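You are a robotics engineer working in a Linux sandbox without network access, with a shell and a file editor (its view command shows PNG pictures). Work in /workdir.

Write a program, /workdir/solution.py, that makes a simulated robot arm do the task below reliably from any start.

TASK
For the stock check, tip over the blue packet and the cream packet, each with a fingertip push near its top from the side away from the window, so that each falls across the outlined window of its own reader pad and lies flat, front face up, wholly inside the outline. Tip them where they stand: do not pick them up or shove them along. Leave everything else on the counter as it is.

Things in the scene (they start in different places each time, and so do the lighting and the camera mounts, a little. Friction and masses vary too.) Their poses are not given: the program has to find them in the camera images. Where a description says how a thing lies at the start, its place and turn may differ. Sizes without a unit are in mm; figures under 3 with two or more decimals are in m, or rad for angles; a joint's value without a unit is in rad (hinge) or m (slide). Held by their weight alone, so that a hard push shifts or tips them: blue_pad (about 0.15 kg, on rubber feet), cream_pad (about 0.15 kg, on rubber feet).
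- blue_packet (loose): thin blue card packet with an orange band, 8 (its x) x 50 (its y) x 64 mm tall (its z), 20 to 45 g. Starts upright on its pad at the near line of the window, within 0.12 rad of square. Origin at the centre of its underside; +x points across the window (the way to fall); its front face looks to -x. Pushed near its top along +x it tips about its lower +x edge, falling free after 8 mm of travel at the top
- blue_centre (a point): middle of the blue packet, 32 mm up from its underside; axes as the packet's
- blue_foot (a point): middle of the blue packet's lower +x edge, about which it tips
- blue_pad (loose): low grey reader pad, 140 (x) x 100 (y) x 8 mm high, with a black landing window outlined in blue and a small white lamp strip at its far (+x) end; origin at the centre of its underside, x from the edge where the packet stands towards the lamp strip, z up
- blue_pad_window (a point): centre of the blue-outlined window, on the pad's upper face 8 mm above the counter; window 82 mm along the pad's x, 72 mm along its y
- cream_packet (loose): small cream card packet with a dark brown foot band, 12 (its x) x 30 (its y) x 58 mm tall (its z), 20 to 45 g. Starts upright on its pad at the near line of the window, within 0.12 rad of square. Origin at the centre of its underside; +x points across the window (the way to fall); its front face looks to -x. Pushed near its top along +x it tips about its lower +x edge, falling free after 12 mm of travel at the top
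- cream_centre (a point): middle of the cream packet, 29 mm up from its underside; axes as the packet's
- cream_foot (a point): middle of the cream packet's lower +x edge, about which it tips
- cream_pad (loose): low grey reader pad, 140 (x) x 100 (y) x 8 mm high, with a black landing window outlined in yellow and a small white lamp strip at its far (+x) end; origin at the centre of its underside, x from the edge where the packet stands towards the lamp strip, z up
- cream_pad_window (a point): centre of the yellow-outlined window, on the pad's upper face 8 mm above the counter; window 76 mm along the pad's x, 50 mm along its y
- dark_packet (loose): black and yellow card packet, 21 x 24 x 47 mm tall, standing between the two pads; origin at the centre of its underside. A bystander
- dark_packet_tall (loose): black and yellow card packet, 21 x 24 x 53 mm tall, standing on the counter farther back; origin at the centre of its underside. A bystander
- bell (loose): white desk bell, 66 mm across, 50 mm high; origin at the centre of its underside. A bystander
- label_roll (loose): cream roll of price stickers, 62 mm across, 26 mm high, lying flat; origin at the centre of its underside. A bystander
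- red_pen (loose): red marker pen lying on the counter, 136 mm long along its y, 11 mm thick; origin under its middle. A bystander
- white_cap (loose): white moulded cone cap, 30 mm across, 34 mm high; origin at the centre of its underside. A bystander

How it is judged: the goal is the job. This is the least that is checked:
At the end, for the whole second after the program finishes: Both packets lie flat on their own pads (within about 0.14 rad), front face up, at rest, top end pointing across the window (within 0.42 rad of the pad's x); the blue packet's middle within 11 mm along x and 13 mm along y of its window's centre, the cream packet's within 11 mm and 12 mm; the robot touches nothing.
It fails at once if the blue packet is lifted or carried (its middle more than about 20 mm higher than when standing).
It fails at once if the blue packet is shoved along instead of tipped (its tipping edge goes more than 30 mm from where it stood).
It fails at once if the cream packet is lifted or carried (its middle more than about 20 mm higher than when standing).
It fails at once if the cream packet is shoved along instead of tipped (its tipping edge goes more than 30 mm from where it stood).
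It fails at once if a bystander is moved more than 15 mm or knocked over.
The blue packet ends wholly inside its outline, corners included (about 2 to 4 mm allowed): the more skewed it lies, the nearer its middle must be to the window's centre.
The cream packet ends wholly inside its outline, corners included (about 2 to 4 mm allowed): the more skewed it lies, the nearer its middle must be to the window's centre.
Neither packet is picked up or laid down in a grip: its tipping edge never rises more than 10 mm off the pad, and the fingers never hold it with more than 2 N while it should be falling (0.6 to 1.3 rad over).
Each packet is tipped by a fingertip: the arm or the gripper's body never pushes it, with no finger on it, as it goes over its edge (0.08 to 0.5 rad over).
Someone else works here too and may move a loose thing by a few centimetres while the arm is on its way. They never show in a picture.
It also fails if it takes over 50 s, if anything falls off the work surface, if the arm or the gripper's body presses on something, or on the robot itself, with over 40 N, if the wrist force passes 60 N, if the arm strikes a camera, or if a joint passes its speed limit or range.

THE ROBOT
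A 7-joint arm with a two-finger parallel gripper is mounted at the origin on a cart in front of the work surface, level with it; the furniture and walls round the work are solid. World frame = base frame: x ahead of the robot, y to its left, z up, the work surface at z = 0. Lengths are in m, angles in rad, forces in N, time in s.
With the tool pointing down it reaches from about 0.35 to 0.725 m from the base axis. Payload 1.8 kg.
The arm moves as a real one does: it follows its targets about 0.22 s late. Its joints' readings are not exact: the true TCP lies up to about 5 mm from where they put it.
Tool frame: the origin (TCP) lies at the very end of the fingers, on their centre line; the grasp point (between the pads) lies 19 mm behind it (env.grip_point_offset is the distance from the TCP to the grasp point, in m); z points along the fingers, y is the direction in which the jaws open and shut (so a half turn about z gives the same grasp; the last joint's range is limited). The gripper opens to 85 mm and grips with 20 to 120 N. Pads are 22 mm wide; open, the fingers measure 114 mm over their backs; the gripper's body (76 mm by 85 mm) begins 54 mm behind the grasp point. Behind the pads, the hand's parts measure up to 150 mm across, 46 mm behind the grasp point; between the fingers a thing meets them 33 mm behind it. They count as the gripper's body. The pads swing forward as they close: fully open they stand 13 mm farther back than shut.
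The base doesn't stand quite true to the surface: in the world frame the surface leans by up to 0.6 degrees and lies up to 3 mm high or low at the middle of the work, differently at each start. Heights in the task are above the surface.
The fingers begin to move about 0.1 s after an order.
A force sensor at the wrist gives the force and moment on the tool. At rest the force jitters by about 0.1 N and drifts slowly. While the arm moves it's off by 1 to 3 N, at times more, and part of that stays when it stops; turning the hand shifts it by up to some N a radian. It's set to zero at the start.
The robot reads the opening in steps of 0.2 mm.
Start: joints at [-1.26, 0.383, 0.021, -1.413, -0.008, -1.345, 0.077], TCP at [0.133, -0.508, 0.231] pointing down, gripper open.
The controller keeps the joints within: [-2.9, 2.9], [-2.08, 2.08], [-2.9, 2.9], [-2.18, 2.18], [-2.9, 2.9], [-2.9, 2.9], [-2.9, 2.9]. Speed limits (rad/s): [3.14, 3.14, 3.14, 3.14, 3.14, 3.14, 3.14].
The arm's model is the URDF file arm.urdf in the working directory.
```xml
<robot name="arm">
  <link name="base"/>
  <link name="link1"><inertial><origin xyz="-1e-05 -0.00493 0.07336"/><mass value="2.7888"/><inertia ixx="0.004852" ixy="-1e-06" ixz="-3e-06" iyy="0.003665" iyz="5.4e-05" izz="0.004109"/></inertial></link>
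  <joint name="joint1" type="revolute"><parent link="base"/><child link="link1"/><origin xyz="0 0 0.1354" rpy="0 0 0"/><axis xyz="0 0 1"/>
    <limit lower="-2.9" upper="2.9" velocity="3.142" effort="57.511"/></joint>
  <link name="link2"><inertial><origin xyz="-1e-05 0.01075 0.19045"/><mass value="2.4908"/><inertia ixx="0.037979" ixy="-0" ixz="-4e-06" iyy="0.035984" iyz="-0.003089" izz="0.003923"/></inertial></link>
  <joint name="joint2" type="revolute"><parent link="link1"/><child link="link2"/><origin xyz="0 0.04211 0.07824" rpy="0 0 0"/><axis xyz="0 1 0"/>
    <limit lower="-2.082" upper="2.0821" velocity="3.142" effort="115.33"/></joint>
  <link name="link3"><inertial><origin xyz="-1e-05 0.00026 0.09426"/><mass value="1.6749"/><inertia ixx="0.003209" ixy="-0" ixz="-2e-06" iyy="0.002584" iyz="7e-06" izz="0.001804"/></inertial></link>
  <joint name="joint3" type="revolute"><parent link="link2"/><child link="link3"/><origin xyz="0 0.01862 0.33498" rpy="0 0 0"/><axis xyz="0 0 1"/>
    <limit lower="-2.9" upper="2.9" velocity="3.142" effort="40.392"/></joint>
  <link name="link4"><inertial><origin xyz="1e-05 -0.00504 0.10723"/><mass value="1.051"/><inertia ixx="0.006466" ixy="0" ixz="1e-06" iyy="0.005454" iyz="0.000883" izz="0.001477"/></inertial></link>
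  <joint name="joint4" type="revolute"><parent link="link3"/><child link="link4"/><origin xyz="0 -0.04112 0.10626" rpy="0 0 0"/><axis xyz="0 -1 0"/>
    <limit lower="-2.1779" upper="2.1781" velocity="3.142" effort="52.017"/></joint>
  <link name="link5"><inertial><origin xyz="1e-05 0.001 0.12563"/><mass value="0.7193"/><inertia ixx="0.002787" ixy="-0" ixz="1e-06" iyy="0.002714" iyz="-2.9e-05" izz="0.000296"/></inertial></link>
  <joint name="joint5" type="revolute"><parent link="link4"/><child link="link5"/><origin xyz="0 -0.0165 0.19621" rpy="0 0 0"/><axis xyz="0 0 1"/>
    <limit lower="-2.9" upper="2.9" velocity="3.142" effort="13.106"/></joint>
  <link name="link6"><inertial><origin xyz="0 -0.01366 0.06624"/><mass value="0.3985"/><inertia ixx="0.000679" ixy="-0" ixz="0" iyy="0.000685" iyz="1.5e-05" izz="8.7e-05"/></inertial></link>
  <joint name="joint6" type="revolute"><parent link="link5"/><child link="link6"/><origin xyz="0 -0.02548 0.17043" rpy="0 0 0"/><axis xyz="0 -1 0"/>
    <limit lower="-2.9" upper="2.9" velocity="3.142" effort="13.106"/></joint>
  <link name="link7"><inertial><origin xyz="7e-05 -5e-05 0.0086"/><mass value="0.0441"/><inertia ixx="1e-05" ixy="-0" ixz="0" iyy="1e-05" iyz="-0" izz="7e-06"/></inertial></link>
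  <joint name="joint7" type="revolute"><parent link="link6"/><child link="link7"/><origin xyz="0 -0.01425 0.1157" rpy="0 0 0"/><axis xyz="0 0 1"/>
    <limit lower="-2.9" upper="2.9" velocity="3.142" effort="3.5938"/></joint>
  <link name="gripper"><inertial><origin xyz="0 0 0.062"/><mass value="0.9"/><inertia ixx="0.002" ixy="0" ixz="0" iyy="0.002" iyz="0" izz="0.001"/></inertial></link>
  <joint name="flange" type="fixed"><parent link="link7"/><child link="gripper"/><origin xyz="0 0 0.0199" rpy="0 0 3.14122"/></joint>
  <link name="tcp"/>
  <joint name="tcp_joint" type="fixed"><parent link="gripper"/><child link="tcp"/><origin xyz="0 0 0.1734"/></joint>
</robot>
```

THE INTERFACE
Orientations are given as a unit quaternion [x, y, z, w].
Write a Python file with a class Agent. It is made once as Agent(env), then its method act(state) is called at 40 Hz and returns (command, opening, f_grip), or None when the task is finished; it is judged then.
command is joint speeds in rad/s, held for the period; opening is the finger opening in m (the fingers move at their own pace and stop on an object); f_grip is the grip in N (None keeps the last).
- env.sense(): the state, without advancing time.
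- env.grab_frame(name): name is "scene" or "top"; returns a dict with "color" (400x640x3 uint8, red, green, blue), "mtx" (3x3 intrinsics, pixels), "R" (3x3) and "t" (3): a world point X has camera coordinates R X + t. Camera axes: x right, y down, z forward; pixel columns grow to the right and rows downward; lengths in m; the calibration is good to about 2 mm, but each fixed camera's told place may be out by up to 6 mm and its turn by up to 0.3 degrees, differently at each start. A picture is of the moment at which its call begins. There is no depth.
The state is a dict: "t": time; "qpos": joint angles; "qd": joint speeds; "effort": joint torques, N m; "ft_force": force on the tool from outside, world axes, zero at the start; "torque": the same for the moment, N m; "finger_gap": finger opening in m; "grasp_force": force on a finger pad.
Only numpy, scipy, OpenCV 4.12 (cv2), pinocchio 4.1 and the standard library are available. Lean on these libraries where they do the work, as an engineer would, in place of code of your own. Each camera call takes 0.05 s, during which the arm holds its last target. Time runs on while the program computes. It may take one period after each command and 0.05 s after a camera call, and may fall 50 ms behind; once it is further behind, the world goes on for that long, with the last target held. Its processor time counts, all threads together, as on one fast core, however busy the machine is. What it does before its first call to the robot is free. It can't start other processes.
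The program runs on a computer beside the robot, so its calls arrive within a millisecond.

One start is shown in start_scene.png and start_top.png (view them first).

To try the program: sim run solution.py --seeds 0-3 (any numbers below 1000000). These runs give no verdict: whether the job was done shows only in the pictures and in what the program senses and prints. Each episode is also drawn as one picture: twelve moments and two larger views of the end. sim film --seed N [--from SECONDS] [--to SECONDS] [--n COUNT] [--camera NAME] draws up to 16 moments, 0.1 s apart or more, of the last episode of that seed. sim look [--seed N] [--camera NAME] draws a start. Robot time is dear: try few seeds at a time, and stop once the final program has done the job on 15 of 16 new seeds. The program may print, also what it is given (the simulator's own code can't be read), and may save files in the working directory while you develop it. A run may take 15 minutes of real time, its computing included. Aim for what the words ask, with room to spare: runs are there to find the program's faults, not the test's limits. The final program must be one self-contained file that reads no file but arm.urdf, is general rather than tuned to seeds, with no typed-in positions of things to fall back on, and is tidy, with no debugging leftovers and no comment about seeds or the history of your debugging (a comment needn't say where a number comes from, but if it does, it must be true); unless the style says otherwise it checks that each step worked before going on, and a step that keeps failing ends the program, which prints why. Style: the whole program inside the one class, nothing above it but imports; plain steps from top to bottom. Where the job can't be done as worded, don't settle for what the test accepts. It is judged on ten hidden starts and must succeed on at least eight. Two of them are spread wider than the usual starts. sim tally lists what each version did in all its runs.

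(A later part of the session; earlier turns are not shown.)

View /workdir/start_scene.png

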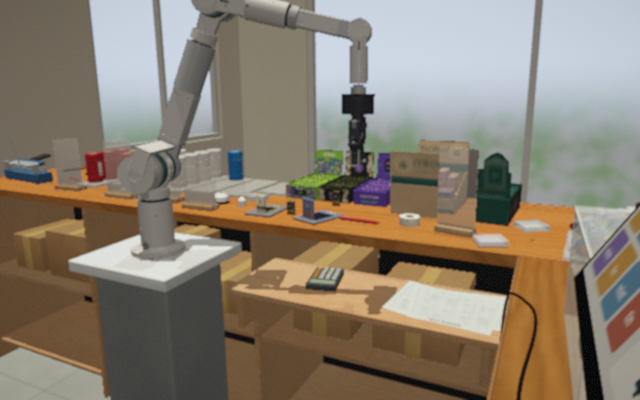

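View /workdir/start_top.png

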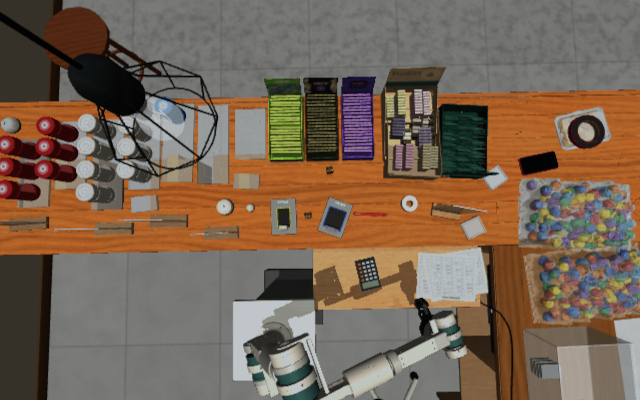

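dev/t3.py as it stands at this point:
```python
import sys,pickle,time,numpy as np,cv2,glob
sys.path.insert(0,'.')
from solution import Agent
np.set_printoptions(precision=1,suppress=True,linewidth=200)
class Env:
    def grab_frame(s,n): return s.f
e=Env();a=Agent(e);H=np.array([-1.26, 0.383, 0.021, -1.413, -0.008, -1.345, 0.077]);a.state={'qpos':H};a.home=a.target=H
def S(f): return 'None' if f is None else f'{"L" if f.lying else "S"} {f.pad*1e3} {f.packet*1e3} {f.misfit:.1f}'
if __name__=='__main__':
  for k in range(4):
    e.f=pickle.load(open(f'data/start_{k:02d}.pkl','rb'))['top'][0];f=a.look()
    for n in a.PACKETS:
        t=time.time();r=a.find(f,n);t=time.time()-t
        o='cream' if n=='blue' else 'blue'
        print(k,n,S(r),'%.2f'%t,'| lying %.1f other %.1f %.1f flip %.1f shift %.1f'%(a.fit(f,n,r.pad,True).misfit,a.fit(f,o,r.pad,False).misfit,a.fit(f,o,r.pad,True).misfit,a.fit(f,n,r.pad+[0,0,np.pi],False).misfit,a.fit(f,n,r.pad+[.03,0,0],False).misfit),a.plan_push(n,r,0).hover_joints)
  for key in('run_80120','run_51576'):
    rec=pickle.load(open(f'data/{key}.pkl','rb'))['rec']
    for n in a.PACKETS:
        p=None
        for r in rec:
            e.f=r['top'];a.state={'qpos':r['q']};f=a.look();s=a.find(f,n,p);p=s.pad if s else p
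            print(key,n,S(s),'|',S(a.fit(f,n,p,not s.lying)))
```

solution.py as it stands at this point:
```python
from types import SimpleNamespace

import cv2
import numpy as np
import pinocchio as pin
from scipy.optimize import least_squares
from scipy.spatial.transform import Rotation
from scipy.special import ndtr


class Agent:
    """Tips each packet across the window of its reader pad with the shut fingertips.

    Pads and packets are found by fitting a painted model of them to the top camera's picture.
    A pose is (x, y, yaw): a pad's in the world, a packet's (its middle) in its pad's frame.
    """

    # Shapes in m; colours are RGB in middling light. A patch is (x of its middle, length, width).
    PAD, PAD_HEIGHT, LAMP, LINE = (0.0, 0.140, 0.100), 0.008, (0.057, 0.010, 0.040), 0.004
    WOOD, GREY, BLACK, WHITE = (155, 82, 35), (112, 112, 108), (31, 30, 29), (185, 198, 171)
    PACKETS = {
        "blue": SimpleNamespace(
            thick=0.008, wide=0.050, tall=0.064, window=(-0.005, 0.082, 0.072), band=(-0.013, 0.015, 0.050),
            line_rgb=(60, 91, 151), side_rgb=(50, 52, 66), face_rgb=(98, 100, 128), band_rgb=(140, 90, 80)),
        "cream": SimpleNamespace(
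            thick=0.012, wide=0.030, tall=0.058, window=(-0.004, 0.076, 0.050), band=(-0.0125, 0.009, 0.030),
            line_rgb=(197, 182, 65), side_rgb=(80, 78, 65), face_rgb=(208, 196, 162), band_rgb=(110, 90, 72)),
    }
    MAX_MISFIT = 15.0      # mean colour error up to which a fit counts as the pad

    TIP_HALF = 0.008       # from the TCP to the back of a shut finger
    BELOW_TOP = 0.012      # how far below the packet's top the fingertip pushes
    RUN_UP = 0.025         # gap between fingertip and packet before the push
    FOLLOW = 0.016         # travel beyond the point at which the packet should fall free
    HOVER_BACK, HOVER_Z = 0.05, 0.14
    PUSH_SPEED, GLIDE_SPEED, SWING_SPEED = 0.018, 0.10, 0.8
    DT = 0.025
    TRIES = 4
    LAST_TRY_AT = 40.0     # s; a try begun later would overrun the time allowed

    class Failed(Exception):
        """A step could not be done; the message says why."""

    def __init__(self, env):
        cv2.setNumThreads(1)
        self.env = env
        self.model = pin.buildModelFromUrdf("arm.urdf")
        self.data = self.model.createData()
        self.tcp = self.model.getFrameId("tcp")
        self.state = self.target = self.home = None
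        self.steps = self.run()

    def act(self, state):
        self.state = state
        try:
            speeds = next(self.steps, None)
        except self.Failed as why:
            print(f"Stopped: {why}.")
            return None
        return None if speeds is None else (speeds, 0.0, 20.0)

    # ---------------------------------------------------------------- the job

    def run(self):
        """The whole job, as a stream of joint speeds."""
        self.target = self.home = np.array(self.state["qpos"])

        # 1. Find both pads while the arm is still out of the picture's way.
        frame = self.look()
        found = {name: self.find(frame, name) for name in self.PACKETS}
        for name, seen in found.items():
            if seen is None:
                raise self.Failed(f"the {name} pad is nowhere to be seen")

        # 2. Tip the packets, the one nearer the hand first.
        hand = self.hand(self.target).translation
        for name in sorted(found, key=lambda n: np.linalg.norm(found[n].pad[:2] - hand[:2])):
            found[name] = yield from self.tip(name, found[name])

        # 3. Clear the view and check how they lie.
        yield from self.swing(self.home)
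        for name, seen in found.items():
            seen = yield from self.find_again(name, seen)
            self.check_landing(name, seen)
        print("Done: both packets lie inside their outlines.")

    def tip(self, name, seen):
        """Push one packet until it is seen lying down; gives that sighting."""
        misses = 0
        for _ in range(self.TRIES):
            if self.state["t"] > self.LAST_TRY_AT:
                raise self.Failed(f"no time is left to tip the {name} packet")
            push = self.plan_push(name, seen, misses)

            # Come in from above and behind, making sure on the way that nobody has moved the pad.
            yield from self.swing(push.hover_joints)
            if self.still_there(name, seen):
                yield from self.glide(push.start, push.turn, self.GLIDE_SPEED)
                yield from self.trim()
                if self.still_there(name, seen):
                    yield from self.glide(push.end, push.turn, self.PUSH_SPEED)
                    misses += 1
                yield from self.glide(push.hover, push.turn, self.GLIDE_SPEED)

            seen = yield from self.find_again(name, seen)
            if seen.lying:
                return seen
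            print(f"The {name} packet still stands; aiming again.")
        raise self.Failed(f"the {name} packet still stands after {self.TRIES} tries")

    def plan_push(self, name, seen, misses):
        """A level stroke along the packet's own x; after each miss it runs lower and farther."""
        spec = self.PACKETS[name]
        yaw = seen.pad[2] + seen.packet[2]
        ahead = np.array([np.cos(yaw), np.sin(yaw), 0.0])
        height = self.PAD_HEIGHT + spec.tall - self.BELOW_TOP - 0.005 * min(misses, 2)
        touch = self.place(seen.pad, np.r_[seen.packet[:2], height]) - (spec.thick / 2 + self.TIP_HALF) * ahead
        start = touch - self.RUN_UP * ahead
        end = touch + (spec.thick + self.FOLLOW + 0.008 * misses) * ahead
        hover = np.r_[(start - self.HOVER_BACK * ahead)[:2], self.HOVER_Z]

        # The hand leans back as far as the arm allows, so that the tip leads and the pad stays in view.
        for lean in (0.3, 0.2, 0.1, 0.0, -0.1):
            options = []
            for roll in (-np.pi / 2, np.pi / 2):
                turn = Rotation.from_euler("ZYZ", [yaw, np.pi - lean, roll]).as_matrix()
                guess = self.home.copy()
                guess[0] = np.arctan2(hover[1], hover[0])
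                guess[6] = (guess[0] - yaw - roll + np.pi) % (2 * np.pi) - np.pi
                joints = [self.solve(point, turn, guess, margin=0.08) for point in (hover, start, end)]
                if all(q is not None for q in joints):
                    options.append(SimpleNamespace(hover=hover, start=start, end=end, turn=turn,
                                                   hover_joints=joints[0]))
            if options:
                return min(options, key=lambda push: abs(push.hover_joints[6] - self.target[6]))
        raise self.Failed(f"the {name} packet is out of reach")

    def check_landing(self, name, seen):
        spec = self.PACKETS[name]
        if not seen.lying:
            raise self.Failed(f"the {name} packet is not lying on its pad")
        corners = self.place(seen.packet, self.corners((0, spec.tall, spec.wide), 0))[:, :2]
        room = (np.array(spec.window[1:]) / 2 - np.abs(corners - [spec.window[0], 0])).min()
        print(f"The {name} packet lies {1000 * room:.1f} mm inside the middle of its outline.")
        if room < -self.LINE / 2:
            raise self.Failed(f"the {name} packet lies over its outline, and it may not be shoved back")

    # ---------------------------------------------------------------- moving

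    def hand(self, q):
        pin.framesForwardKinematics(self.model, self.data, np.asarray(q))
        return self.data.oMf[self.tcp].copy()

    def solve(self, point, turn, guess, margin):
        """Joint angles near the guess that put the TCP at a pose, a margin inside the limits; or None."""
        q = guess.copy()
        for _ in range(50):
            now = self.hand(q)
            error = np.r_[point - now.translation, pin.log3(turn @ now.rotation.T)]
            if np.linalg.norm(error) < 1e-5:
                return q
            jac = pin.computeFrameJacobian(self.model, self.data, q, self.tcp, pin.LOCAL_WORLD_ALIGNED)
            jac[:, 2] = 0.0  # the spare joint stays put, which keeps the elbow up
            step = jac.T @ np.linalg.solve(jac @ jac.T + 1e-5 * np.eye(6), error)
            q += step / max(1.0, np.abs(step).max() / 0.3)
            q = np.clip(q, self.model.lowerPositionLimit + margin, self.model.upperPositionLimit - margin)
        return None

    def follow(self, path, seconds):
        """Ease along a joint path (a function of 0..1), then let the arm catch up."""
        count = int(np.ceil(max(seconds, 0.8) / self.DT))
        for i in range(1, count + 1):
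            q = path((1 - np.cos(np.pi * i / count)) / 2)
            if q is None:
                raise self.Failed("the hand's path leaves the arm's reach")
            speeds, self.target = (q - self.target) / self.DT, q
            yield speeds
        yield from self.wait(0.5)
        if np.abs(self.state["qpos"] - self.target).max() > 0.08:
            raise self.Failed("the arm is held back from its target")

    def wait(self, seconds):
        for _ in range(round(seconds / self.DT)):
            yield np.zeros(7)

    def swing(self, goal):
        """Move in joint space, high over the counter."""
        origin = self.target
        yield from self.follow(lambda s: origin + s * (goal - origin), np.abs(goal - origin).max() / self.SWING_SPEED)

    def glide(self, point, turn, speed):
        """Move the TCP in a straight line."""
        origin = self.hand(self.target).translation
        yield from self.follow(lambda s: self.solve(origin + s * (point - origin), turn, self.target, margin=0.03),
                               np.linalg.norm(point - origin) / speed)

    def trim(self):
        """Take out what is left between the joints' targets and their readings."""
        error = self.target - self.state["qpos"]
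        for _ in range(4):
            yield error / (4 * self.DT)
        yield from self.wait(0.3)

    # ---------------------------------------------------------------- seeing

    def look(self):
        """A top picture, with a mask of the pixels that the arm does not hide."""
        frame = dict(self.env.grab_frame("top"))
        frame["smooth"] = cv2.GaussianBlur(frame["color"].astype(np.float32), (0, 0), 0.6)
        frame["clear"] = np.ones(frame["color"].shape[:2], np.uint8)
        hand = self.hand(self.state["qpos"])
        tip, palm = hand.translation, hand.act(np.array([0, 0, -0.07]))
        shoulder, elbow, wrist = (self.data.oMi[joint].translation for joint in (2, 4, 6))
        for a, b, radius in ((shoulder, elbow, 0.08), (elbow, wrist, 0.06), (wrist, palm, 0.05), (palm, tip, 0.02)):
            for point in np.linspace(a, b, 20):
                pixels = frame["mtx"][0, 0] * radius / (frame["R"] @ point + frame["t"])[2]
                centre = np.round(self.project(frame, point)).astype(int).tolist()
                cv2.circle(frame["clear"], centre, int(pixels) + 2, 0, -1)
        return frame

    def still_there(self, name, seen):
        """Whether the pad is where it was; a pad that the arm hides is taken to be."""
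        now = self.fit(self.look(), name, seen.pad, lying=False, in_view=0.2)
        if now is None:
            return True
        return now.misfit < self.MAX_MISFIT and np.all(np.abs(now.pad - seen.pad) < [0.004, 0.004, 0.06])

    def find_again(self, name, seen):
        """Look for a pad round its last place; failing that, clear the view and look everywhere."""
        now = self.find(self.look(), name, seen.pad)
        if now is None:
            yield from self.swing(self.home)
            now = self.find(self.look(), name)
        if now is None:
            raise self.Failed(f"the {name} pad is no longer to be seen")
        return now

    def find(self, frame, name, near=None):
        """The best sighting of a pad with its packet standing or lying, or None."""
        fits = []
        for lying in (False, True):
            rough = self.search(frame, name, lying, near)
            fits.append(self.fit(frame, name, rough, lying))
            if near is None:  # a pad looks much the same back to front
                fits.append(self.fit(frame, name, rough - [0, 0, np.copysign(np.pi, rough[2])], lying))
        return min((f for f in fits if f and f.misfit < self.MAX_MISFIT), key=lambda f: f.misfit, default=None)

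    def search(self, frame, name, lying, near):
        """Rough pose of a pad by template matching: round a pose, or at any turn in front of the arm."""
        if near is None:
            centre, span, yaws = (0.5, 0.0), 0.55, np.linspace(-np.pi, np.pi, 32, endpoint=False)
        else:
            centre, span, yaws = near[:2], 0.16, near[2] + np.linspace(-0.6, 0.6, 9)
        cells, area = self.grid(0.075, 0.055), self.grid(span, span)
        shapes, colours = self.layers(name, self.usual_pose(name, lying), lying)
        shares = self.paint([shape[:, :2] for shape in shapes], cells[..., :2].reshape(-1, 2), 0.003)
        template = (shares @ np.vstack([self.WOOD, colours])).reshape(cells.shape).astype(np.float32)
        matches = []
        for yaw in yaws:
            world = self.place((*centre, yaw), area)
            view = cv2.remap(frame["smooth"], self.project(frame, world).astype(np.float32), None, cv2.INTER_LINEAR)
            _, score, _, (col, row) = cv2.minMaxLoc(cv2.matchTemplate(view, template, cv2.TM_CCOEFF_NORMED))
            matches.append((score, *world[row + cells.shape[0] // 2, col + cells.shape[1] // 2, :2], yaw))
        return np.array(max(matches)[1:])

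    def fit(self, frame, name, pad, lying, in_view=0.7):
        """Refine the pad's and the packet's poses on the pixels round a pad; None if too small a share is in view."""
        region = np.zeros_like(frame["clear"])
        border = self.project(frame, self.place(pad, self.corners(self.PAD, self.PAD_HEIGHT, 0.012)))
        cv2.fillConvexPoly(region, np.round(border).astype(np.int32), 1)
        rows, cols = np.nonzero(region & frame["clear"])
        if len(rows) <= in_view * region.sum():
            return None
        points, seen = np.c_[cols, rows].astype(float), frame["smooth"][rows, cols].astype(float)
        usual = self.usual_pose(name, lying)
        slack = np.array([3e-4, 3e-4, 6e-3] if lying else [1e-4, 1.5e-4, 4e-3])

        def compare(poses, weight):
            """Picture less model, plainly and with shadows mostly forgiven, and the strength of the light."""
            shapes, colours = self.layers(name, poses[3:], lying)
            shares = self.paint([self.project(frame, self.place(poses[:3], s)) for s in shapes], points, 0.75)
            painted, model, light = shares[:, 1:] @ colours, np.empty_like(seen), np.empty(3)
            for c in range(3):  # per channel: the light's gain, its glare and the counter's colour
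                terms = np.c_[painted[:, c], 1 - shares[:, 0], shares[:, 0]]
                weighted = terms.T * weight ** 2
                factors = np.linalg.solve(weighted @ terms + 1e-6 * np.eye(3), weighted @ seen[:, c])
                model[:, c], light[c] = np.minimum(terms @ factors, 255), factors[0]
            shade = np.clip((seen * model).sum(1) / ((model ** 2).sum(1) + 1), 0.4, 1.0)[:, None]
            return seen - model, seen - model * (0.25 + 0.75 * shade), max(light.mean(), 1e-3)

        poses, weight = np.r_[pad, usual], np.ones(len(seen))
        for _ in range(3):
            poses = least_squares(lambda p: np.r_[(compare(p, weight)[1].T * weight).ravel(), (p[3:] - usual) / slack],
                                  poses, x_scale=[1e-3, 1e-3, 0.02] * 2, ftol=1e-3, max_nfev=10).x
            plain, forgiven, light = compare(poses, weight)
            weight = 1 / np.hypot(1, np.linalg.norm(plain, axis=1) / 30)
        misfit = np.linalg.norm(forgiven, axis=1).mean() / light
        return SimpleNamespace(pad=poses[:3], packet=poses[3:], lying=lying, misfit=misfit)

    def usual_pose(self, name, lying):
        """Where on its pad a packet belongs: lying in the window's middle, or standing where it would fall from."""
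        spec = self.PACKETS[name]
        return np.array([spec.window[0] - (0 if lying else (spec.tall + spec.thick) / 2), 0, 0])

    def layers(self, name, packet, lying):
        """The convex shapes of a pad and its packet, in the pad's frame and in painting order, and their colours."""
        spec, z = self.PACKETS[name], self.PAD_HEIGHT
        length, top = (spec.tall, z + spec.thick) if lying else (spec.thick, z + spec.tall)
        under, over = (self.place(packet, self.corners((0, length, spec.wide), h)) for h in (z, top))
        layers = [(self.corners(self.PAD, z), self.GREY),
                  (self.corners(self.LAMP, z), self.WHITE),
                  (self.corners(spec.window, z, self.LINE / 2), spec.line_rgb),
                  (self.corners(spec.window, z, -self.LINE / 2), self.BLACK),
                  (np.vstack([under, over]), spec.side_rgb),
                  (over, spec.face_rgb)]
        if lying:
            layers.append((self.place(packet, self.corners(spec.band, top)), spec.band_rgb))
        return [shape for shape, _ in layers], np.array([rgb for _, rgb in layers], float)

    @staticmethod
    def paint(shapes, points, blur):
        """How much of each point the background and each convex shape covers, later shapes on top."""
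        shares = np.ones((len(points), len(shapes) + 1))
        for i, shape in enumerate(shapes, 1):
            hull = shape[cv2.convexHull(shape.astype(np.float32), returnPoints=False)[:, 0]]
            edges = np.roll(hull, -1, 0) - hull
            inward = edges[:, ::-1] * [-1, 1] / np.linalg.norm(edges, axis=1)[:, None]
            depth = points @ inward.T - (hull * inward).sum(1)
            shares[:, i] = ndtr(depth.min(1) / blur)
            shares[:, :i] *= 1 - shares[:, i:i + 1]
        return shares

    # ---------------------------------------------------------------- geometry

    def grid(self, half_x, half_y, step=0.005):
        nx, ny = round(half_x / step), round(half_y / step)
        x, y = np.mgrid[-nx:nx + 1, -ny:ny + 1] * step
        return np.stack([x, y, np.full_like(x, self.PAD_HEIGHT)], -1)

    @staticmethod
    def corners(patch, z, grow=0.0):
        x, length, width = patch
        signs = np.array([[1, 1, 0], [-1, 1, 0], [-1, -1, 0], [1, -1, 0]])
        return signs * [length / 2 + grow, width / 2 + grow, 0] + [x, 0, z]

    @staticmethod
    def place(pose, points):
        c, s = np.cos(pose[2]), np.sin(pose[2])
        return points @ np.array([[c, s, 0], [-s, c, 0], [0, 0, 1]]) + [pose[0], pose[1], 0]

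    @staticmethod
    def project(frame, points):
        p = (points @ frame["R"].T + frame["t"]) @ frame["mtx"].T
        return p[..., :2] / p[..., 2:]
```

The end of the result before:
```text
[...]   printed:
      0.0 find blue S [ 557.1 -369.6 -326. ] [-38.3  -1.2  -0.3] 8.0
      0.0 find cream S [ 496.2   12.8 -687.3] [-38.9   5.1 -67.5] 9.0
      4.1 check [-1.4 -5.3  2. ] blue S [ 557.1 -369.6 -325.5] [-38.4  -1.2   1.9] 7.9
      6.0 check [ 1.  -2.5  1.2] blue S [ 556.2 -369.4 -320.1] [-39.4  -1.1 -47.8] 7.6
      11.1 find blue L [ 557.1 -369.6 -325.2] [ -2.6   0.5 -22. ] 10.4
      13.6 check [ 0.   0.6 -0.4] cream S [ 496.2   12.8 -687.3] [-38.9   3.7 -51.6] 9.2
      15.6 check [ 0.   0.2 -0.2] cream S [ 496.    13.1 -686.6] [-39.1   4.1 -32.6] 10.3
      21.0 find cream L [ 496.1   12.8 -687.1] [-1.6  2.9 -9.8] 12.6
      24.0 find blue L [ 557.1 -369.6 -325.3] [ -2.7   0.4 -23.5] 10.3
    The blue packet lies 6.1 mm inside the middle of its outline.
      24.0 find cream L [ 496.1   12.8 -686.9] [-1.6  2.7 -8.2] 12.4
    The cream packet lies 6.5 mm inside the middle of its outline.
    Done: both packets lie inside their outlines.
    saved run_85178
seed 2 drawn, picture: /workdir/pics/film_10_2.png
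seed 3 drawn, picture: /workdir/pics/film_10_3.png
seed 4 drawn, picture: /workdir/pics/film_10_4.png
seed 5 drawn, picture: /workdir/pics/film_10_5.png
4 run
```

```bash
cd /workdir; cat > dev/ends.py <<'E'
import pickle,cv2,numpy as np,sys
def crop(f,c,hw,hh,s):
    p=f['mtx']@(f['R']@np.array(c)+f['t']);u,v=(p[:2]/p[2]).astype(int)
    return cv2.resize(f['color'][v-hh:v+hh,u-hw:u+hw,::-1],None,fx=s,fy=s,interpolation=cv2.INTER_CUBIC)
rows=[]
for k in sys.argv[1:]:
    rec=pickle.load(open(f'data/run_{k}.pkl','rb'))['rec']
    rows.append(np.hstack([crop(r['top'],[.52,-.19,0],105,42,4) for r in(rec[0],rec[-1])]))
cv2.imwrite('dev/m.png',np.vstack(rows))
E
python3 dev/ends.py 98314 74679 80165 85178
cat > dev/tips.py <<'E'
from t3 import *
out=[]
for k in sys.argv[1:]:
    rec=pickle.load(open(f'data/run_{k}.pkl','rb'))['rec']
    for r in rec:
        p=a.hand(r['q']).translation
        if p[2]<.09:
            ims=[]
            for c in('scene','top'):
                f=r[c];u,v=a.project(f,p);U,V=int(u),int(v)
                im=cv2.resize(f['color'][V-21:V+21,U-21:U+21,::-1],None,fx=5,fy=5,interpolation=cv2.INTER_CUBIC)
                cv2.circle(im,(int((u-U+21.5)*5),int((v-V+21.5)*5)),2,(0,0,255),-1);ims.append(im)
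            out.append(np.vstack(ims))
while len(out)%8: out.append(out[0]*0)
cv2.imwrite('dev/m2.png',np.vstack([np.hstack(out[i:i+8]) for i in range(0,len(out),8)]))
E
python3 dev/tips.py 98314 74679 80165 85178
```

View /workdir/dev/m.png

View /workdir/dev/m2.png

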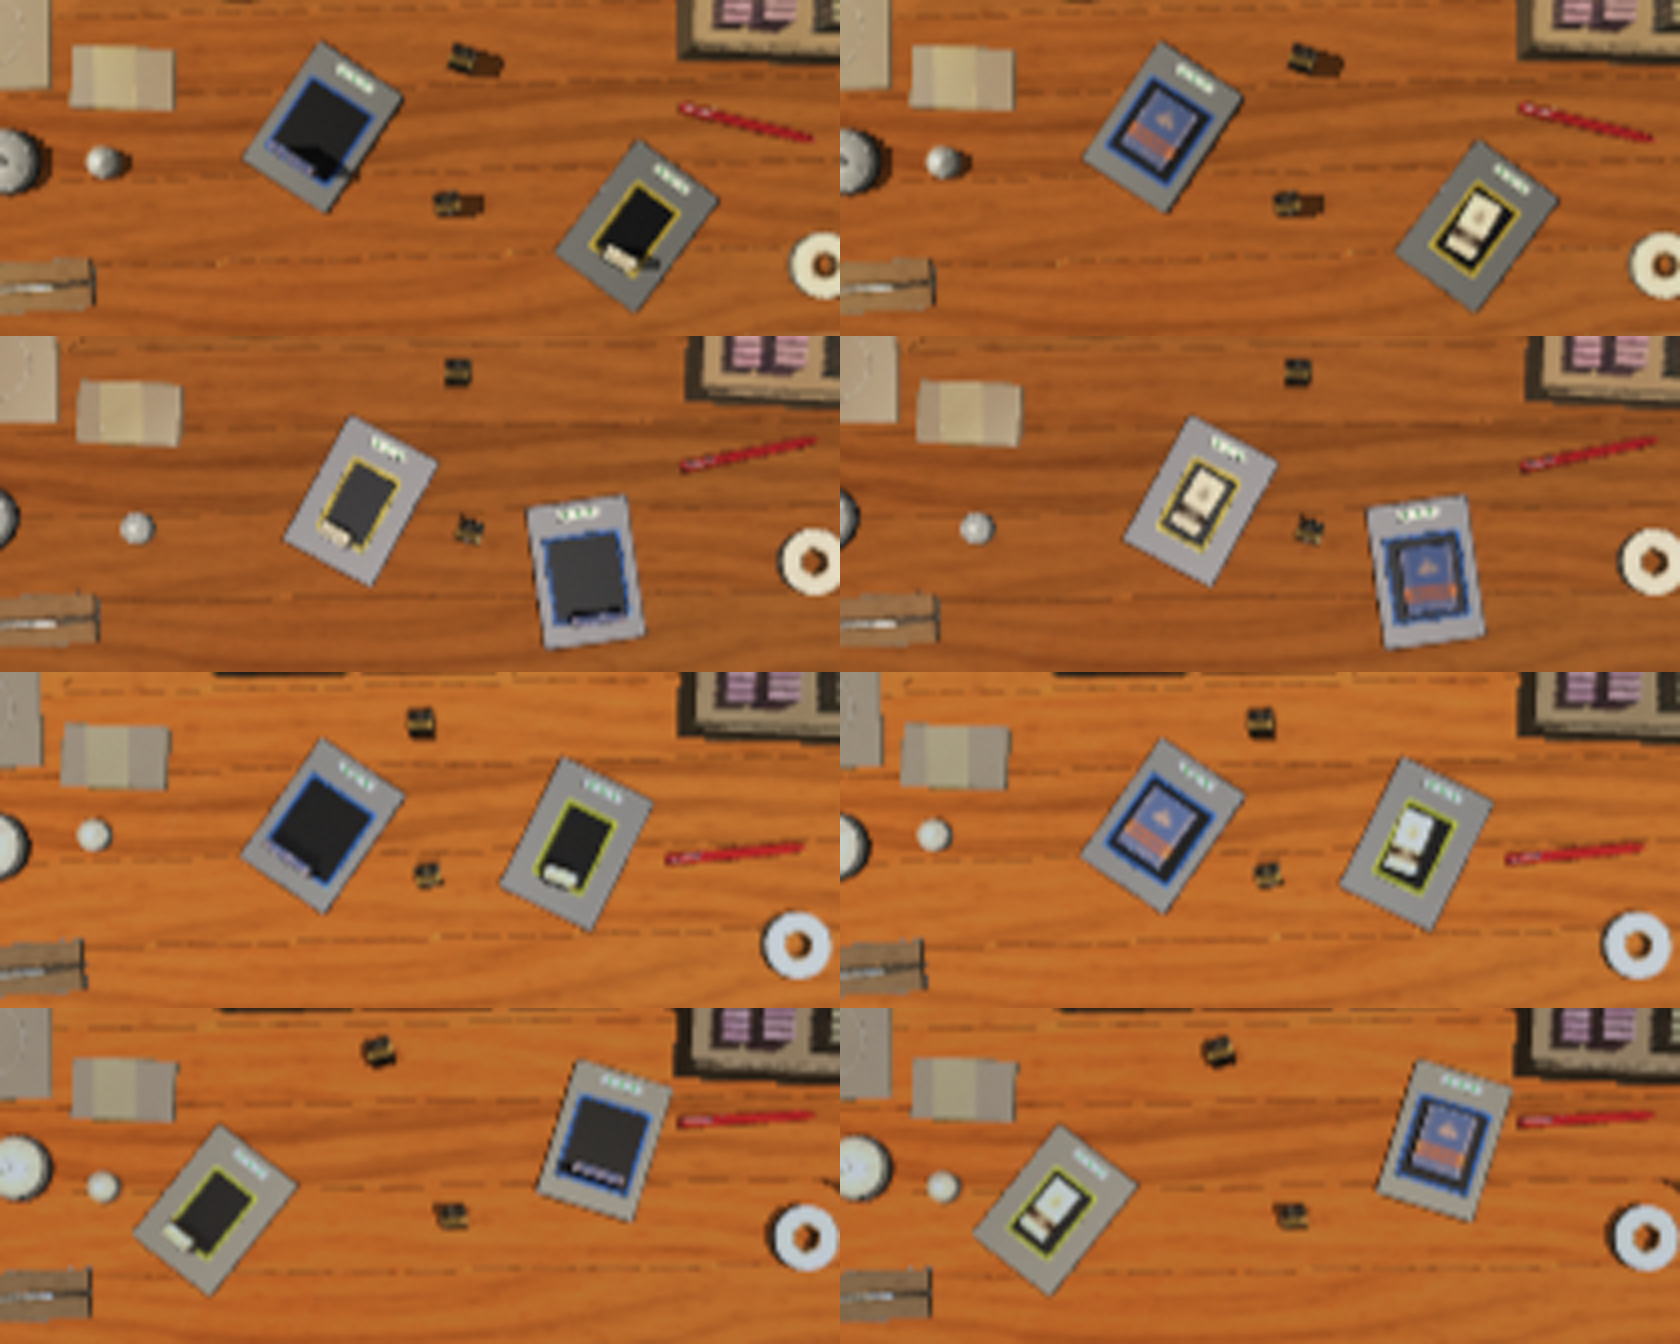

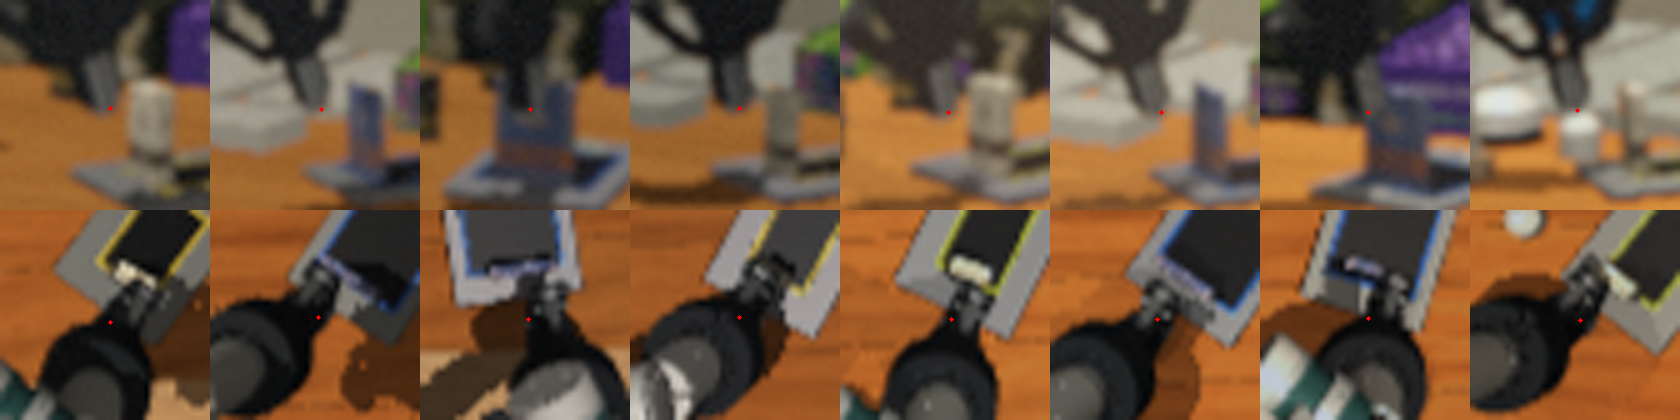

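```bash
cd /workdir; cat > dev/exp_tail.py <<'E'

Base=Agent
class Agent(Base):
    def run(s):
        np.set_printoptions(precision=4,suppress=True)
        s.target=s.home=np.array(s.state['qpos'])
        seen=s.find(s.look(),'cream'); print(seen)
        aim=SimpleNamespace(pad=seen.pad,packet=np.array([seen.packet[0],seen.packet[1]+OFF,YAW]))
        p=s.plan_push('cream',aim,0)
        yield from s.swing(p.hover_joints)
        yield from s.trim()
        yield from s.glide(p.start,p.turn,.1)
        yield from s.trim()
        o=s.hand(s.target).translation
        n=int(T/s.DT)
        for i in range(1,n+1):
            q=s.solve(o+i/n*(p.end-o)*EXT,p.turn,s.target,.03); v,s.target=(q-s.target)/s.DT,q
            yield v
        yield from s.wait(.8)
        yield from s.glide(p.hover,p.turn,.1)
        print(s.find(s.look(),'cream',seen.pad))
E
(cat solution.py; echo "OFF,YAW,T,EXT=0.008,-0.05,3.0,1"; cat dev/exp_tail.py) > dev/expA.py
(cat solution.py; echo "OFF,YAW,T,EXT=0.005,-0.05,0.4,1.3"; cat dev/exp_tail.py) > dev/expB.py
sim run dev/expA.py --seeds 4; sim run dev/expB.py --seeds 4
```

```text
seed 4: ran (13.17 s, 1.38 s of it while the program computed)
  peaks (forces smoothed over 0.04 s; joint_speed as a share of its limit): {'wrist_N': 1.02, 'joint_speed': 0.39}
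  printed:
    namespace(pad=array([ 0.5141, -0.3368, -0.4912]), packet=array([-0.0386,  0.0045,  0.0789]), lying=False, misfit=np.float64(8.370496156479))
    namespace(pad=array([ 0.5138, -0.3368, -0.4922]), packet=array([-0.002 ,  0.0085,  0.1013]), lying=True, misfit=np.float64(10.688882145427556))
seed 4 drawn, picture: /workdir/pics/film_11_4.png
1 run
seed 4: ran (10.69 s, 1.34 s of it while the program computed)
  peaks (forces smoothed over 0.04 s; joint_speed as a share of its limit): {'wrist_N': 1.0, 'joint_speed': 0.39}
  printed:
    namespace(pad=array([ 0.5141, -0.3368, -0.4912]), packet=array([-0.0386,  0.0045,  0.0789]), lying=False, misfit=np.float64(8.370496156479))
    namespace(pad=array([ 0.5139, -0.3368, -0.492 ]), packet=array([-0.0002,  0.0051, -0.0005]), lying=True, misfit=np.float64(10.558421889085045))
seed 4 drawn, picture: /workdir/pics/film_12_4.png
1 run
```

```bash
cd /workdir; python3 - <<'E'
s=open('solution.py').read()
def rep(a,b):
    global s
    assert a in s,a
    s=s.replace(a,b)
rep("""        yaw = seen.pad[2] + seen.packet[2]
""","""        yaw = seen.pad[2] - seen.packet[1] / spec.tall
""")
rep("A level stroke along the packet's own x;","A level stroke towards the middle of the window's far end;")
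rep("PUSH_SPEED, GLIDE_SPEED, SWING_SPEED = 0.018, 0.10, 0.8","PUSH_SPEED, GLIDE_SPEED, SWING_SPEED = 0.13, 0.10, 0.8")
rep("FOLLOW = 0.016 ","FOLLOW = 0.020 ")
rep("RUN_UP = 0.025 ","RUN_UP = 0.028 ")
rep("max(seconds, 0.8)","seconds")
rep("""        yield from self.follow(lambda s: origin + s * (goal - origin), np.abs(goal - origin).max() / self.SWING_SPEED)""",
"""        seconds = max(np.abs(goal - origin).max() / self.SWING_SPEED, 0.8)
        yield from self.follow(lambda s: origin + s * (goal - origin), seconds)""")
rep("""            yield from self.swing(push.hover_joints)
""","""            yield from self.swing(push.hover_joints)
            yield from self.trim()
""")
rep("""            painted, model, light = shares[:, 1:] @ colours, np.empty_like(seen), np.empty(3)
            for c in range(3):  # per channel: the light's gain, its glare and the counter's colour
                terms = np.c_[painted[:, c], 1 - shares[:, 0], shares[:, 0]]
""","""            painted, model, light = shares[:, 1:] @ colours, np.empty_like(seen), np.empty(3)
            for c in range(3):  # per channel: the light's gain, its glare and the counter's colour
                terms = np.c_[painted[:, c], 1 - shares[:, 0], shares[:, 0]]
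""")
open('solution.py','w').write(s)
E
cat > dev/t6.py <<'E'
from t3 import *
for k in '74679','85178','80165':
    rec=pickle.load(open(f'data/run_{k}.pkl','rb'))['rec']
    e.f=rec[-1]['top'];f=a.look()
    for n in a.PACKETS:
        r=a.find(f,n);sh,col=a.layers(n,r.packet,True)
        reg=np.zeros((400,640),'u1');cv2.fillConvexPoly(reg,np.round(a.project(f,a.place(r.pad,a.corners(a.PAD,.008,.012)))).astype('i4'),1)
        rr,c=np.nonzero(reg);P=a.paint([a.project(f,a.place(r.pad,m)) for m in sh],np.c_[c,rr],.75)
        C=np.linalg.lstsq(P,f['smooth'][rr,c],rcond=None)[0];print(k,n,r.misfit,*C.astype(int))
E
python3 dev/t6.py
cat > dev/exp2_tail.py <<'E'

Base2=Agent
class Agent(Base2):
    def plan_push(s,name,seen,misses):
        p=super().plan_push(name,seen,misses)
        d=SIDE*np.array([-np.sin(seen.pad[2]),np.cos(seen.pad[2]),0])+[0,0,UP]
        p.start=p.start+d;p.end=p.end+d
        return p
E
(cat solution.py dev/tail.py; echo "SIDE,UP=0,0"; cat dev/exp2_tail.py) > dev/expC.py
sim run dev/expC.py --seeds 0,2,4 | grep -v check
```

```text
74679 blue 11.935260135264587 [150  82  33] [152 147 147] [196 205 182] [ 85 111 161] [58 58 62] [48 45 37] [ 94 100 131] [143  94  84]
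74679 cream 13.549990142085326 [148  79  31] [154 149 150] [196 205 182] [202 178  86] [71 67 59] [74 70 61] [213 200 172] [88 73 59]
85178 blue 10.46940709370096 [175  95  35] [146 139 127] [165 186 178] [ 90 123 183] [44 44 49] [24 26 15] [112 115 142] [161 106  89]
85178 cream 12.282740583774922 [176  94  35] [143 137 126] [172 189 185] [176 182  81] [51 49 39] [42 43 41] [189 196 184] [112  88  56]
80165 blue 7.920600840962118 [180  98  37] [137 134 132] [164 181 174] [ 78 117 181] [31 33 41] [21 20 13] [113 120 152] [164 111  96]
80165 cream 10.626284322091099 [180 100  38] [138 135 134] [164 184 176] [183 190  71] [37 37 33] [78 82 43] [195 202 197] [114  95  62]
seed 0: ran (21.17 s, 2.62 s of it while the program computed)
  peaks (forces smoothed over 0.04 s; joint_speed as a share of its limit): {'wrist_N': 2.67, 'joint_speed': 0.41}
  printed:
      0.0 find blue S [ 482.2   20.4 -727.6] [-40.1   1.4  45.8] 5.7
      0.0 find cream S [ 463.2 -229.2  339.9] [-42.6   3.2  68. ] 5.4
      8.5 find cream L [ 463.2 -229.1  339.8] [-4.1  4.8 91. ] 6.0
      16.3 find blue L [ 482.1   20.5 -728. ] [-2.1  5.8 86.7] 8.1
      19.3 find blue L [ 482.1   20.5 -727.5] [-2.1  5.8 86.4] 6.7
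    The blue packet lies 2.5 mm inside the middle of its outline.
      19.3 find cream L [ 463.2 -229.1  339.9] [-4.1  4.8 92.2] 6.0
    The cream packet lies 2.6 mm inside the middle of its outline.
    Done: both packets lie inside their outlines.
    saved run_80120
seed 2: ran (22.85 s, 2.48 s of it while the program computed)
  peaks (forces smoothed over 0.04 s; joint_speed as a share of its limit): {'wrist_N': 1.8, 'joint_speed': 0.4}
  printed:
      0.0 find blue S [ 567.8  -90.7 -612. ] [-42.1   1.5 -40. ] 7.1
      0.0 find cream S [ 461.9 -394.9 -669.6] [-39.   -1.   79.8] 5.7
      9.6 find cream L [ 461.8 -394.8 -670. ] [-2.1  2.8 89.1] 5.9
      17.1 find blue L [ 567.9  -90.7 -613.6] [ -3.8  -0.2 -24.3] 8.2
      21.0 find blue L [ 567.9  -90.7 -613.6] [ -3.8  -0.1 -25.4] 8.1
    The blue packet lies 7.2 mm inside the middle of its outline.
      21.0 find cream L [ 461.9 -394.8 -669.2] [-2.1  2.8 89. ] 5.8
    The cream packet lies 4.7 mm inside the middle of its outline.
    Done: both packets lie inside their outlines.
    saved run_98314
seed 4: ran (21.72 s, 2.7 s of it while the program computed)
  peaks (forces smoothed over 0.04 s; joint_speed as a share of its limit): {'wrist_N': 1.7, 'joint_speed': 0.39}
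  printed:
      0.0 find blue S [ 539.2  -94.2 -635.1] [-42.3   3.4   4.4] 6.2
      0.0 find cream S [ 514.1 -336.8 -491.2] [-38.6   4.5  78.9] 8.4
      9.9 find cream L [ 513.8 -336.8 -492.2] [-1.2  8.  95.4] 10.7
      17.3 find blue L [ 539.1  -94.2 -633.3] [ -4.4   2.3 -18.9] 8.2
      19.9 find blue L [ 539.2  -94.2 -633.5] [ -4.4   2.2 -19.1] 7.9
    The blue packet lies 8.0 mm inside the middle of its outline.
      19.9 find cream L [ 513.9 -336.8 -492.2] [-1.3  8.  95.3] 10.6
    The cream packet lies -0.7 mm inside the middle of its outline.
    Done: both packets lie inside their outlines.
    saved run_80165
seed 0 drawn, picture: /workdir/pics/film_15_0.png
seed 2 drawn, picture: /workdir/pics/film_15_2.png
seed 4 drawn, picture: /workdir/pics/film_15_4.png
3 run
```

```bash
cd /workdir; cat > dev/t7.py <<'E'
from t3 import *
L=pickle.load(open(f'data/run_{sys.argv[1]}.pkl','rb'))['log']
P=np.array([a.hand(r[1:8]).translation for r in L]);T=np.array([a.hand(r[8:15]).translation for r in L])
i=next(i for i in range(1,len(L)) if T[i,2]<.06 and abs(T[i,2]-T[i-1,2])<1e-5 and np.linalg.norm(T[i]-T[i-1])>1e-4 and np.linalg.norm(T[i-3]-T[i-1])<1e-6)
d=T[i+15]-T[i-1];d/=np.linalg.norm(d);R=np.array([d,np.cross([0,0,1],d),[0,0,1]])
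for j in range(i-1,i+40): print('%.3f'%L[j,0],R@(T[j]-T[i-1])*1e3,R@(P[j]-T[i-1])*1e3,int((P[j+1]-P[j-1])@d/.05*1e3))
E
python3 dev/t7.py 80165
```

```text
6.850 [0. 0. 0.] [ 0.4  1.  -0.1] 0
6.875 [ 0.4 -0.  -0. ] [ 0.4  1.1 -0.1] 0
7.050 [ 1.6 -0.  -0. ] [ 0.4  1.3 -0.1] 0
7.075 [ 3.6 -0.  -0. ] [ 0.4  1.3 -0.1] 0
7.100 [ 6.3 -0.  -0. ] [ 0.4  1.3 -0.1] 2
7.125 [ 9.7 -0.  -0. ] [ 0.6  1.4 -0.1] 7
7.150 [13.6  0.   0. ] [ 0.8  1.4 -0.1] 14
7.175 [17.9  0.   0. ] [ 1.3  1.4 -0.1] 23
7.200 [22.6  0.   0. ] [ 2.   1.4 -0.2] 36
7.225 [27.5  0.   0. ] [ 3.1  1.5 -0.2] 51
7.250 [32.5  0.   0. ] [ 4.6  1.6 -0.2] 69
7.275 [37.4  0.   0. ] [ 6.6  1.8 -0.2] 86
7.300 [42.1  0.   0. ] [ 8.9  2.  -0.2] 103
7.325 [46.4  0.   0. ] [11.7  2.2 -0.2] 118
7.350 [50.3  0.   0. ] [14.9  2.4 -0.2] 131
7.375 [53.7 -0.  -0. ] [18.3  2.6 -0.2] 141
7.400 [56.4  0.  -0. ] [22.   2.8 -0.1] 149
7.425 [58.4  0.  -0. ] [25.8  2.9 -0.1] 153
7.450 [59.6  0.  -0. ] [29.6  2.9 -0.1] 153
7.475 [60.  0. -0.] [33.4  3.  -0.1] 149
7.500 [60.  0. -0.] [37.1  3.  -0.2] 143
7.525 [60.  0. -0.] [40.6  3.  -0.2] 133
7.550 [60.  0. -0.] [43.8  3.  -0.2] 119
7.575 [60.  0. -0.] [46.6  3.1 -0.2] 103
7.600 [60.  0. -0.] [49.   3.1 -0.2] 87
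7.625 [60.  0. -0.] [51.   3.1 -0.3] 72
7.650 [60.  0. -0.] [52.6  3.1 -0.3] 59
7.675 [60.  0. -0.] [54.   3.  -0.4] 49
7.700 [60.  0. -0.] [55.1  2.9 -0.4] 40
7.725 [60.  0. -0.] [56.   2.8 -0.4] 33
7.750 [60.  0. -0.] [56.7  2.7 -0.4] 27
7.775 [60.  0. -0.] [57.4  2.6 -0.4] 22
7.800 [60.  0. -0.] [57.9  2.5 -0.4] 18
7.825 [60.  0. -0.] [58.3  2.4 -0.4] 15
7.850 [60.  0. -0.] [58.6  2.3 -0.4] 12
7.875 [60.  0. -0.] [58.9  2.2 -0.4] 10
7.900 [60.  0. -0.] [59.1  2.1 -0.3] 8
7.925 [60.  0. -0.] [59.3  2.  -0.3] 6
7.950 [60.  0. -0.] [59.5  2.  -0.3] 5
7.975 [60.  0. -0.] [59.6  1.9 -0.3] 4
8.000 [59.9  0.   0.1] [59.7  1.8 -0.3] 3
```

```bash
cd /workdir; cat > dev/exp3_tail.py <<'E'

Base=Agent
class Agent(Base):
    def run(s):
        np.set_printoptions(precision=1,suppress=True)
        s.target=s.home=np.array(s.state['qpos'])
        f=s.look()
        for n in('cream','blue'):
            seen=s.find(f,n)
            p=s.plan_push(n,seen,0)
            d=OFF[n]*np.array([-np.sin(seen.pad[2]),np.cos(seen.pad[2]),0])
            yield from s.swing(p.hover_joints)
            yield from s.trim()
            yield from s.glide(p.start+d,p.turn,.1)
            yield from s.trim()
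            yield from s.glide(p.end+d,p.turn,.13)
            yield from s.glide(p.hover,p.turn,.15)
            s.MAX_MISFIT=25
            print(n,OFF[n],seen.packet*1e3,s.find(s.look(),n,seen.pad).packet*1e3)
E
i=0; for o in "0.007,blue=0.012" "0.013,blue=0.02" "0.019,blue=0.028"; do (cat solution.py; echo "OFF=dict(cream=$o)"; cat dev/exp3_tail.py) > dev/expD.py; sim run dev/expD.py --seeds 0,4 | grep -E "ran|cream|blue|rror"; done
```

```text
seed 0: ran (16.4 s, 2.2 s of it while the program computed)
    cream 0.007 [-42.6   3.2  68. ] [  -4.2   -1.9 -112.1]
    blue 0.012 [-40.1   1.4  45.8] [-2.   3.4 41. ]
seed 4: ran (16.67 s, 1.64 s of it while the program computed)
    cream 0.007 [-38.6   4.5  78.9] [ -0.5   4.1 -18.8]
    blue 0.012 [-42.3   3.4   4.4] [ -4.4   1.2 -41.8]
seed 0: ran (16.67 s, 2.45 s of it while the program computed)
    cream 0.013 [-42.6   3.2  68. ] [  -5.4   -5.4 -227.2]
    blue 0.02 [-40.1   1.4  45.8] [-1.6  1.9  1.7]
seed 4: ran (17.61 s, 2.56 s of it while the program computed)
    cream 0.013 [-38.6   4.5  78.9] [  0.2   1.3 -63.8]
    blue 0.02 [-42.3   3.4   4.4] [ -4.4  -0.4 -87. ]
seed 0: ran (16.87 s, 2.57 s of it while the program computed)
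    cream 0.019 [-42.6   3.2  68. ] [  -6.8   -7.1 -304.9]
    blue 0.028 [-40.1   1.4  45.8] [ -20.1   -0.7 -656.5]
seed 4: ran (17.1 s, 2.0 s of it while the program computed)
    cream 0.019 [-38.6   4.5  78.9] [  0.2   1.4 -67.4]
    blue 0.028 [-42.3   3.4   4.4] [ -4.3  -0.5 -84. ]
```

```bash
cd /workdir; cat > dev/t8.py <<'E'
from t3 import *
import re
truth={0:dict(blue=(-3.6,6.4,97.6),cream=(-7.7,5.2,75)),1:dict(blue=(-8.1,2.8,47),cream=(-3,.3,33)),2:dict(blue=(-4.6,.9,-16),cream=(-3.1,3.7,118)),
3:dict(blue=(-7.7,-.3,-27),cream=(-1.5,1.5,-78)),4:dict(blue=(-5.2,2.5,-12),cream=(-2.1,8.5,102)),5:dict(blue=(-2.7,.4,-23),cream=(-1.6,2.8,-9))}
keys=dict(enumerate('80120 51576 98314 74679 80165 85178'.split()))
D=[]
for k in keys:
    e.f=pickle.load(open(f'data/run_{keys[k]}.pkl','rb'))['rec'][0]['top'];f=a.look()
    for n in a.PACKETS: D.append((f,n,a.find(f,n).pad,np.array(truth[k][n])))
src=open('solution.py').read()
def ev(tag,*reps):
    s=src
    for x,y in reps: assert x in s,x; s=s.replace(x,y)
    g={};exec(s,g);b=g['Agent'](e);o={'blue':[],'cream':[]};m=[]
    for f,n,p,t in D:
        r=b.fit(f,n,p,False);sp=b.PACKETS[n];m.append(r.misfit)
        o[n].append((r.packet[1]+(sp.tall+sp.thick/2)*r.packet[2])*1e3-(t[1]+sp.tall/2*t[2]))
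    print(tag.ljust(14),*[f'{np.array(v)} {np.sqrt(np.mean(np.square(v))):.1f}' for v in o.values()],np.round(np.mean(m),1),np.round(max(m),1))
Q=("np.c_[painted[:, c], 1 - shares[:, 0], shares[:, 0]]","np.c_[painted[:, c], 1 - shares[:, 0], shares[:, 0], (painted[:, c]-110*(1-shares[:,0]))**2/100]"),("np.eye(3), weighted","np.eye(4), weighted")
W=("[1e-4, 1.5e-4, 4e-3]","[1e-4, 2e-4, 1e-2]")
ev('base');ev('quad',*Q);ev('weak',W);ev('qw',W,*Q)
for v in '0.0 + 1.0','0.1 + 0.9','0.5 + 0.5': ev(v,W,*Q,("0.25 + 0.75",v))
for v in '0.2','0.05': ev('shade'+v,W,*Q,("0.4, 1.0)",v+", 1.0)"))
for v in '(98, 100, 128)','(105, 103, 130)','(112, 112, 138)': 
  for w in '(25, 25, 32)','(50, 52, 66)': ev(v+w,W,*Q,("(98, 100, 128)",v),("(50, 52, 66)",w),("(80, 78, 65)","(45,43,38)" if '25' in w else "(80, 78, 65)"))
for v in '15','60': ev('c'+v,W,*Q,("axis=1) / 30","axis=1) / "+v))
ev('tol',W,*Q,("ftol=1e-3","ftol=1e-5"))
E
OMP_NUM_THREADS=1 python3 dev/t8.py
```

```text
base           [-5.1  1.1 -1.7  1.4  1.6 -0.8] 2.4 [ 0.2 -1.3 -3.  -1.  -2.  -2.5] 1.9 7.0 9.1
quad           [-4.9  1.  -1.8  0.4  1.9 -0.5] 2.3 [ 0.3 -1.  -2.8 -0.7 -3.8 -2.6] 2.2 7.6 10.3
weak           [-4.   1.5 -1.8  1.3  2.  -0.9] 2.2 [ 1.4 -0.9 -2.4 -1.8 -0.7 -2.5] 1.8 7.0 9.1
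qw             [-4.   1.5 -2.  -0.3  2.  -3. ] 2.4 [ 1.5 -0.8 -2.2 -1.4 -0.5 -3.5] 1.9 7.6 10.3
0.0 + 1.0      [-4.2  1.2 -1.9  1.7  2.6  0.9] 2.4 [ 1.9 -1.  -2.2 -1.3  0.4 -6.1] 2.8 6.6 8.9
0.1 + 0.9      [-4.2  1.3 -1.9  1.4  2.5  0.9] 2.3 [ 1.9 -0.9 -2.2 -1.1  0.1 -5.5] 2.6 6.8 9.3
0.5 + 0.5      [-3.7  1.9 -2.1  0.3  1.7 -1.5] 2.1 [ 1.3 -0.7 -2.4  2.8 -0.3 -2.7] 2.0 9.0 12.2
shade0.2       [-3.9  1.5 -2.2 -0.1  2.  -3. ] 2.4 [ 1.5 -0.8 -2.2 -1.4 -0.5 -3.5] 1.9 7.6 10.3
shade0.05      [-3.9  1.5 -2.2 -0.1  2.  -3. ] 2.4 [ 1.5 -0.8 -2.2 -1.4 -0.5 -3.5] 1.9 7.6 10.3
(98, 100, 128)(25, 25, 32) [-4.6  0.7 -1.8  1.3  2.5 -0.7] 2.4 [ 0.9 -0.7 -1.1  1.5 -2.6 -2.6] 1.7 7.5 10.0
(98, 100, 128)(50, 52, 66) [-4.   1.5 -2.  -0.3  2.  -3. ] 2.4 [ 1.5 -0.8 -2.2 -1.4 -0.5 -3.5] 1.9 7.6 10.3
(105, 103, 130)(25, 25, 32) [-4.2  0.8 -1.  -0.2  2.7 -0.9] 2.1 [ 0.9 -0.7 -1.1  1.5 -2.6 -2.6] 1.7 7.5 10.0
(105, 103, 130)(50, 52, 66) [-4.1  1.4 -1.6 -0.7  2.  -3.2] 2.5 [ 1.5 -0.8 -2.2 -1.4 -0.5 -3.5] 1.9 7.6 10.3
(112, 112, 138)(25, 25, 32) [-3.3  0.9 -0.7 -1.1  2.6 -1.3] 1.9 [ 0.9 -0.7 -1.1  1.5 -2.6 -2.6] 1.7 7.5 10.0
(112, 112, 138)(50, 52, 66) [-3.6  1.6 -1.3 -1.8  2.1  0.7] 2.1 [ 1.5 -0.8 -2.2 -1.4 -0.5 -3.5] 1.9 7.6 10.3
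c15            [-4.2  1.1 -2.3  1.4  2.  -1.8] 2.4 [ 1.  -1.  -2.4 -1.2 -2.  -4.7] 2.4 7.1 9.7
c60            [-4.1  1.7 -1.8 -1.5  1.9 -2.5] 2.4 [ 1.8 -0.7 -2.3 -1.3  0.1 -2.7] 1.7 8.0 10.8
tol            [-3.7  1.5 -2.   0.   2.1 -2.1] 2.2 [ 1.5 -0.8 -2.2 -1.4  0.1 -3.5] 1.9 7.6 10.3
```

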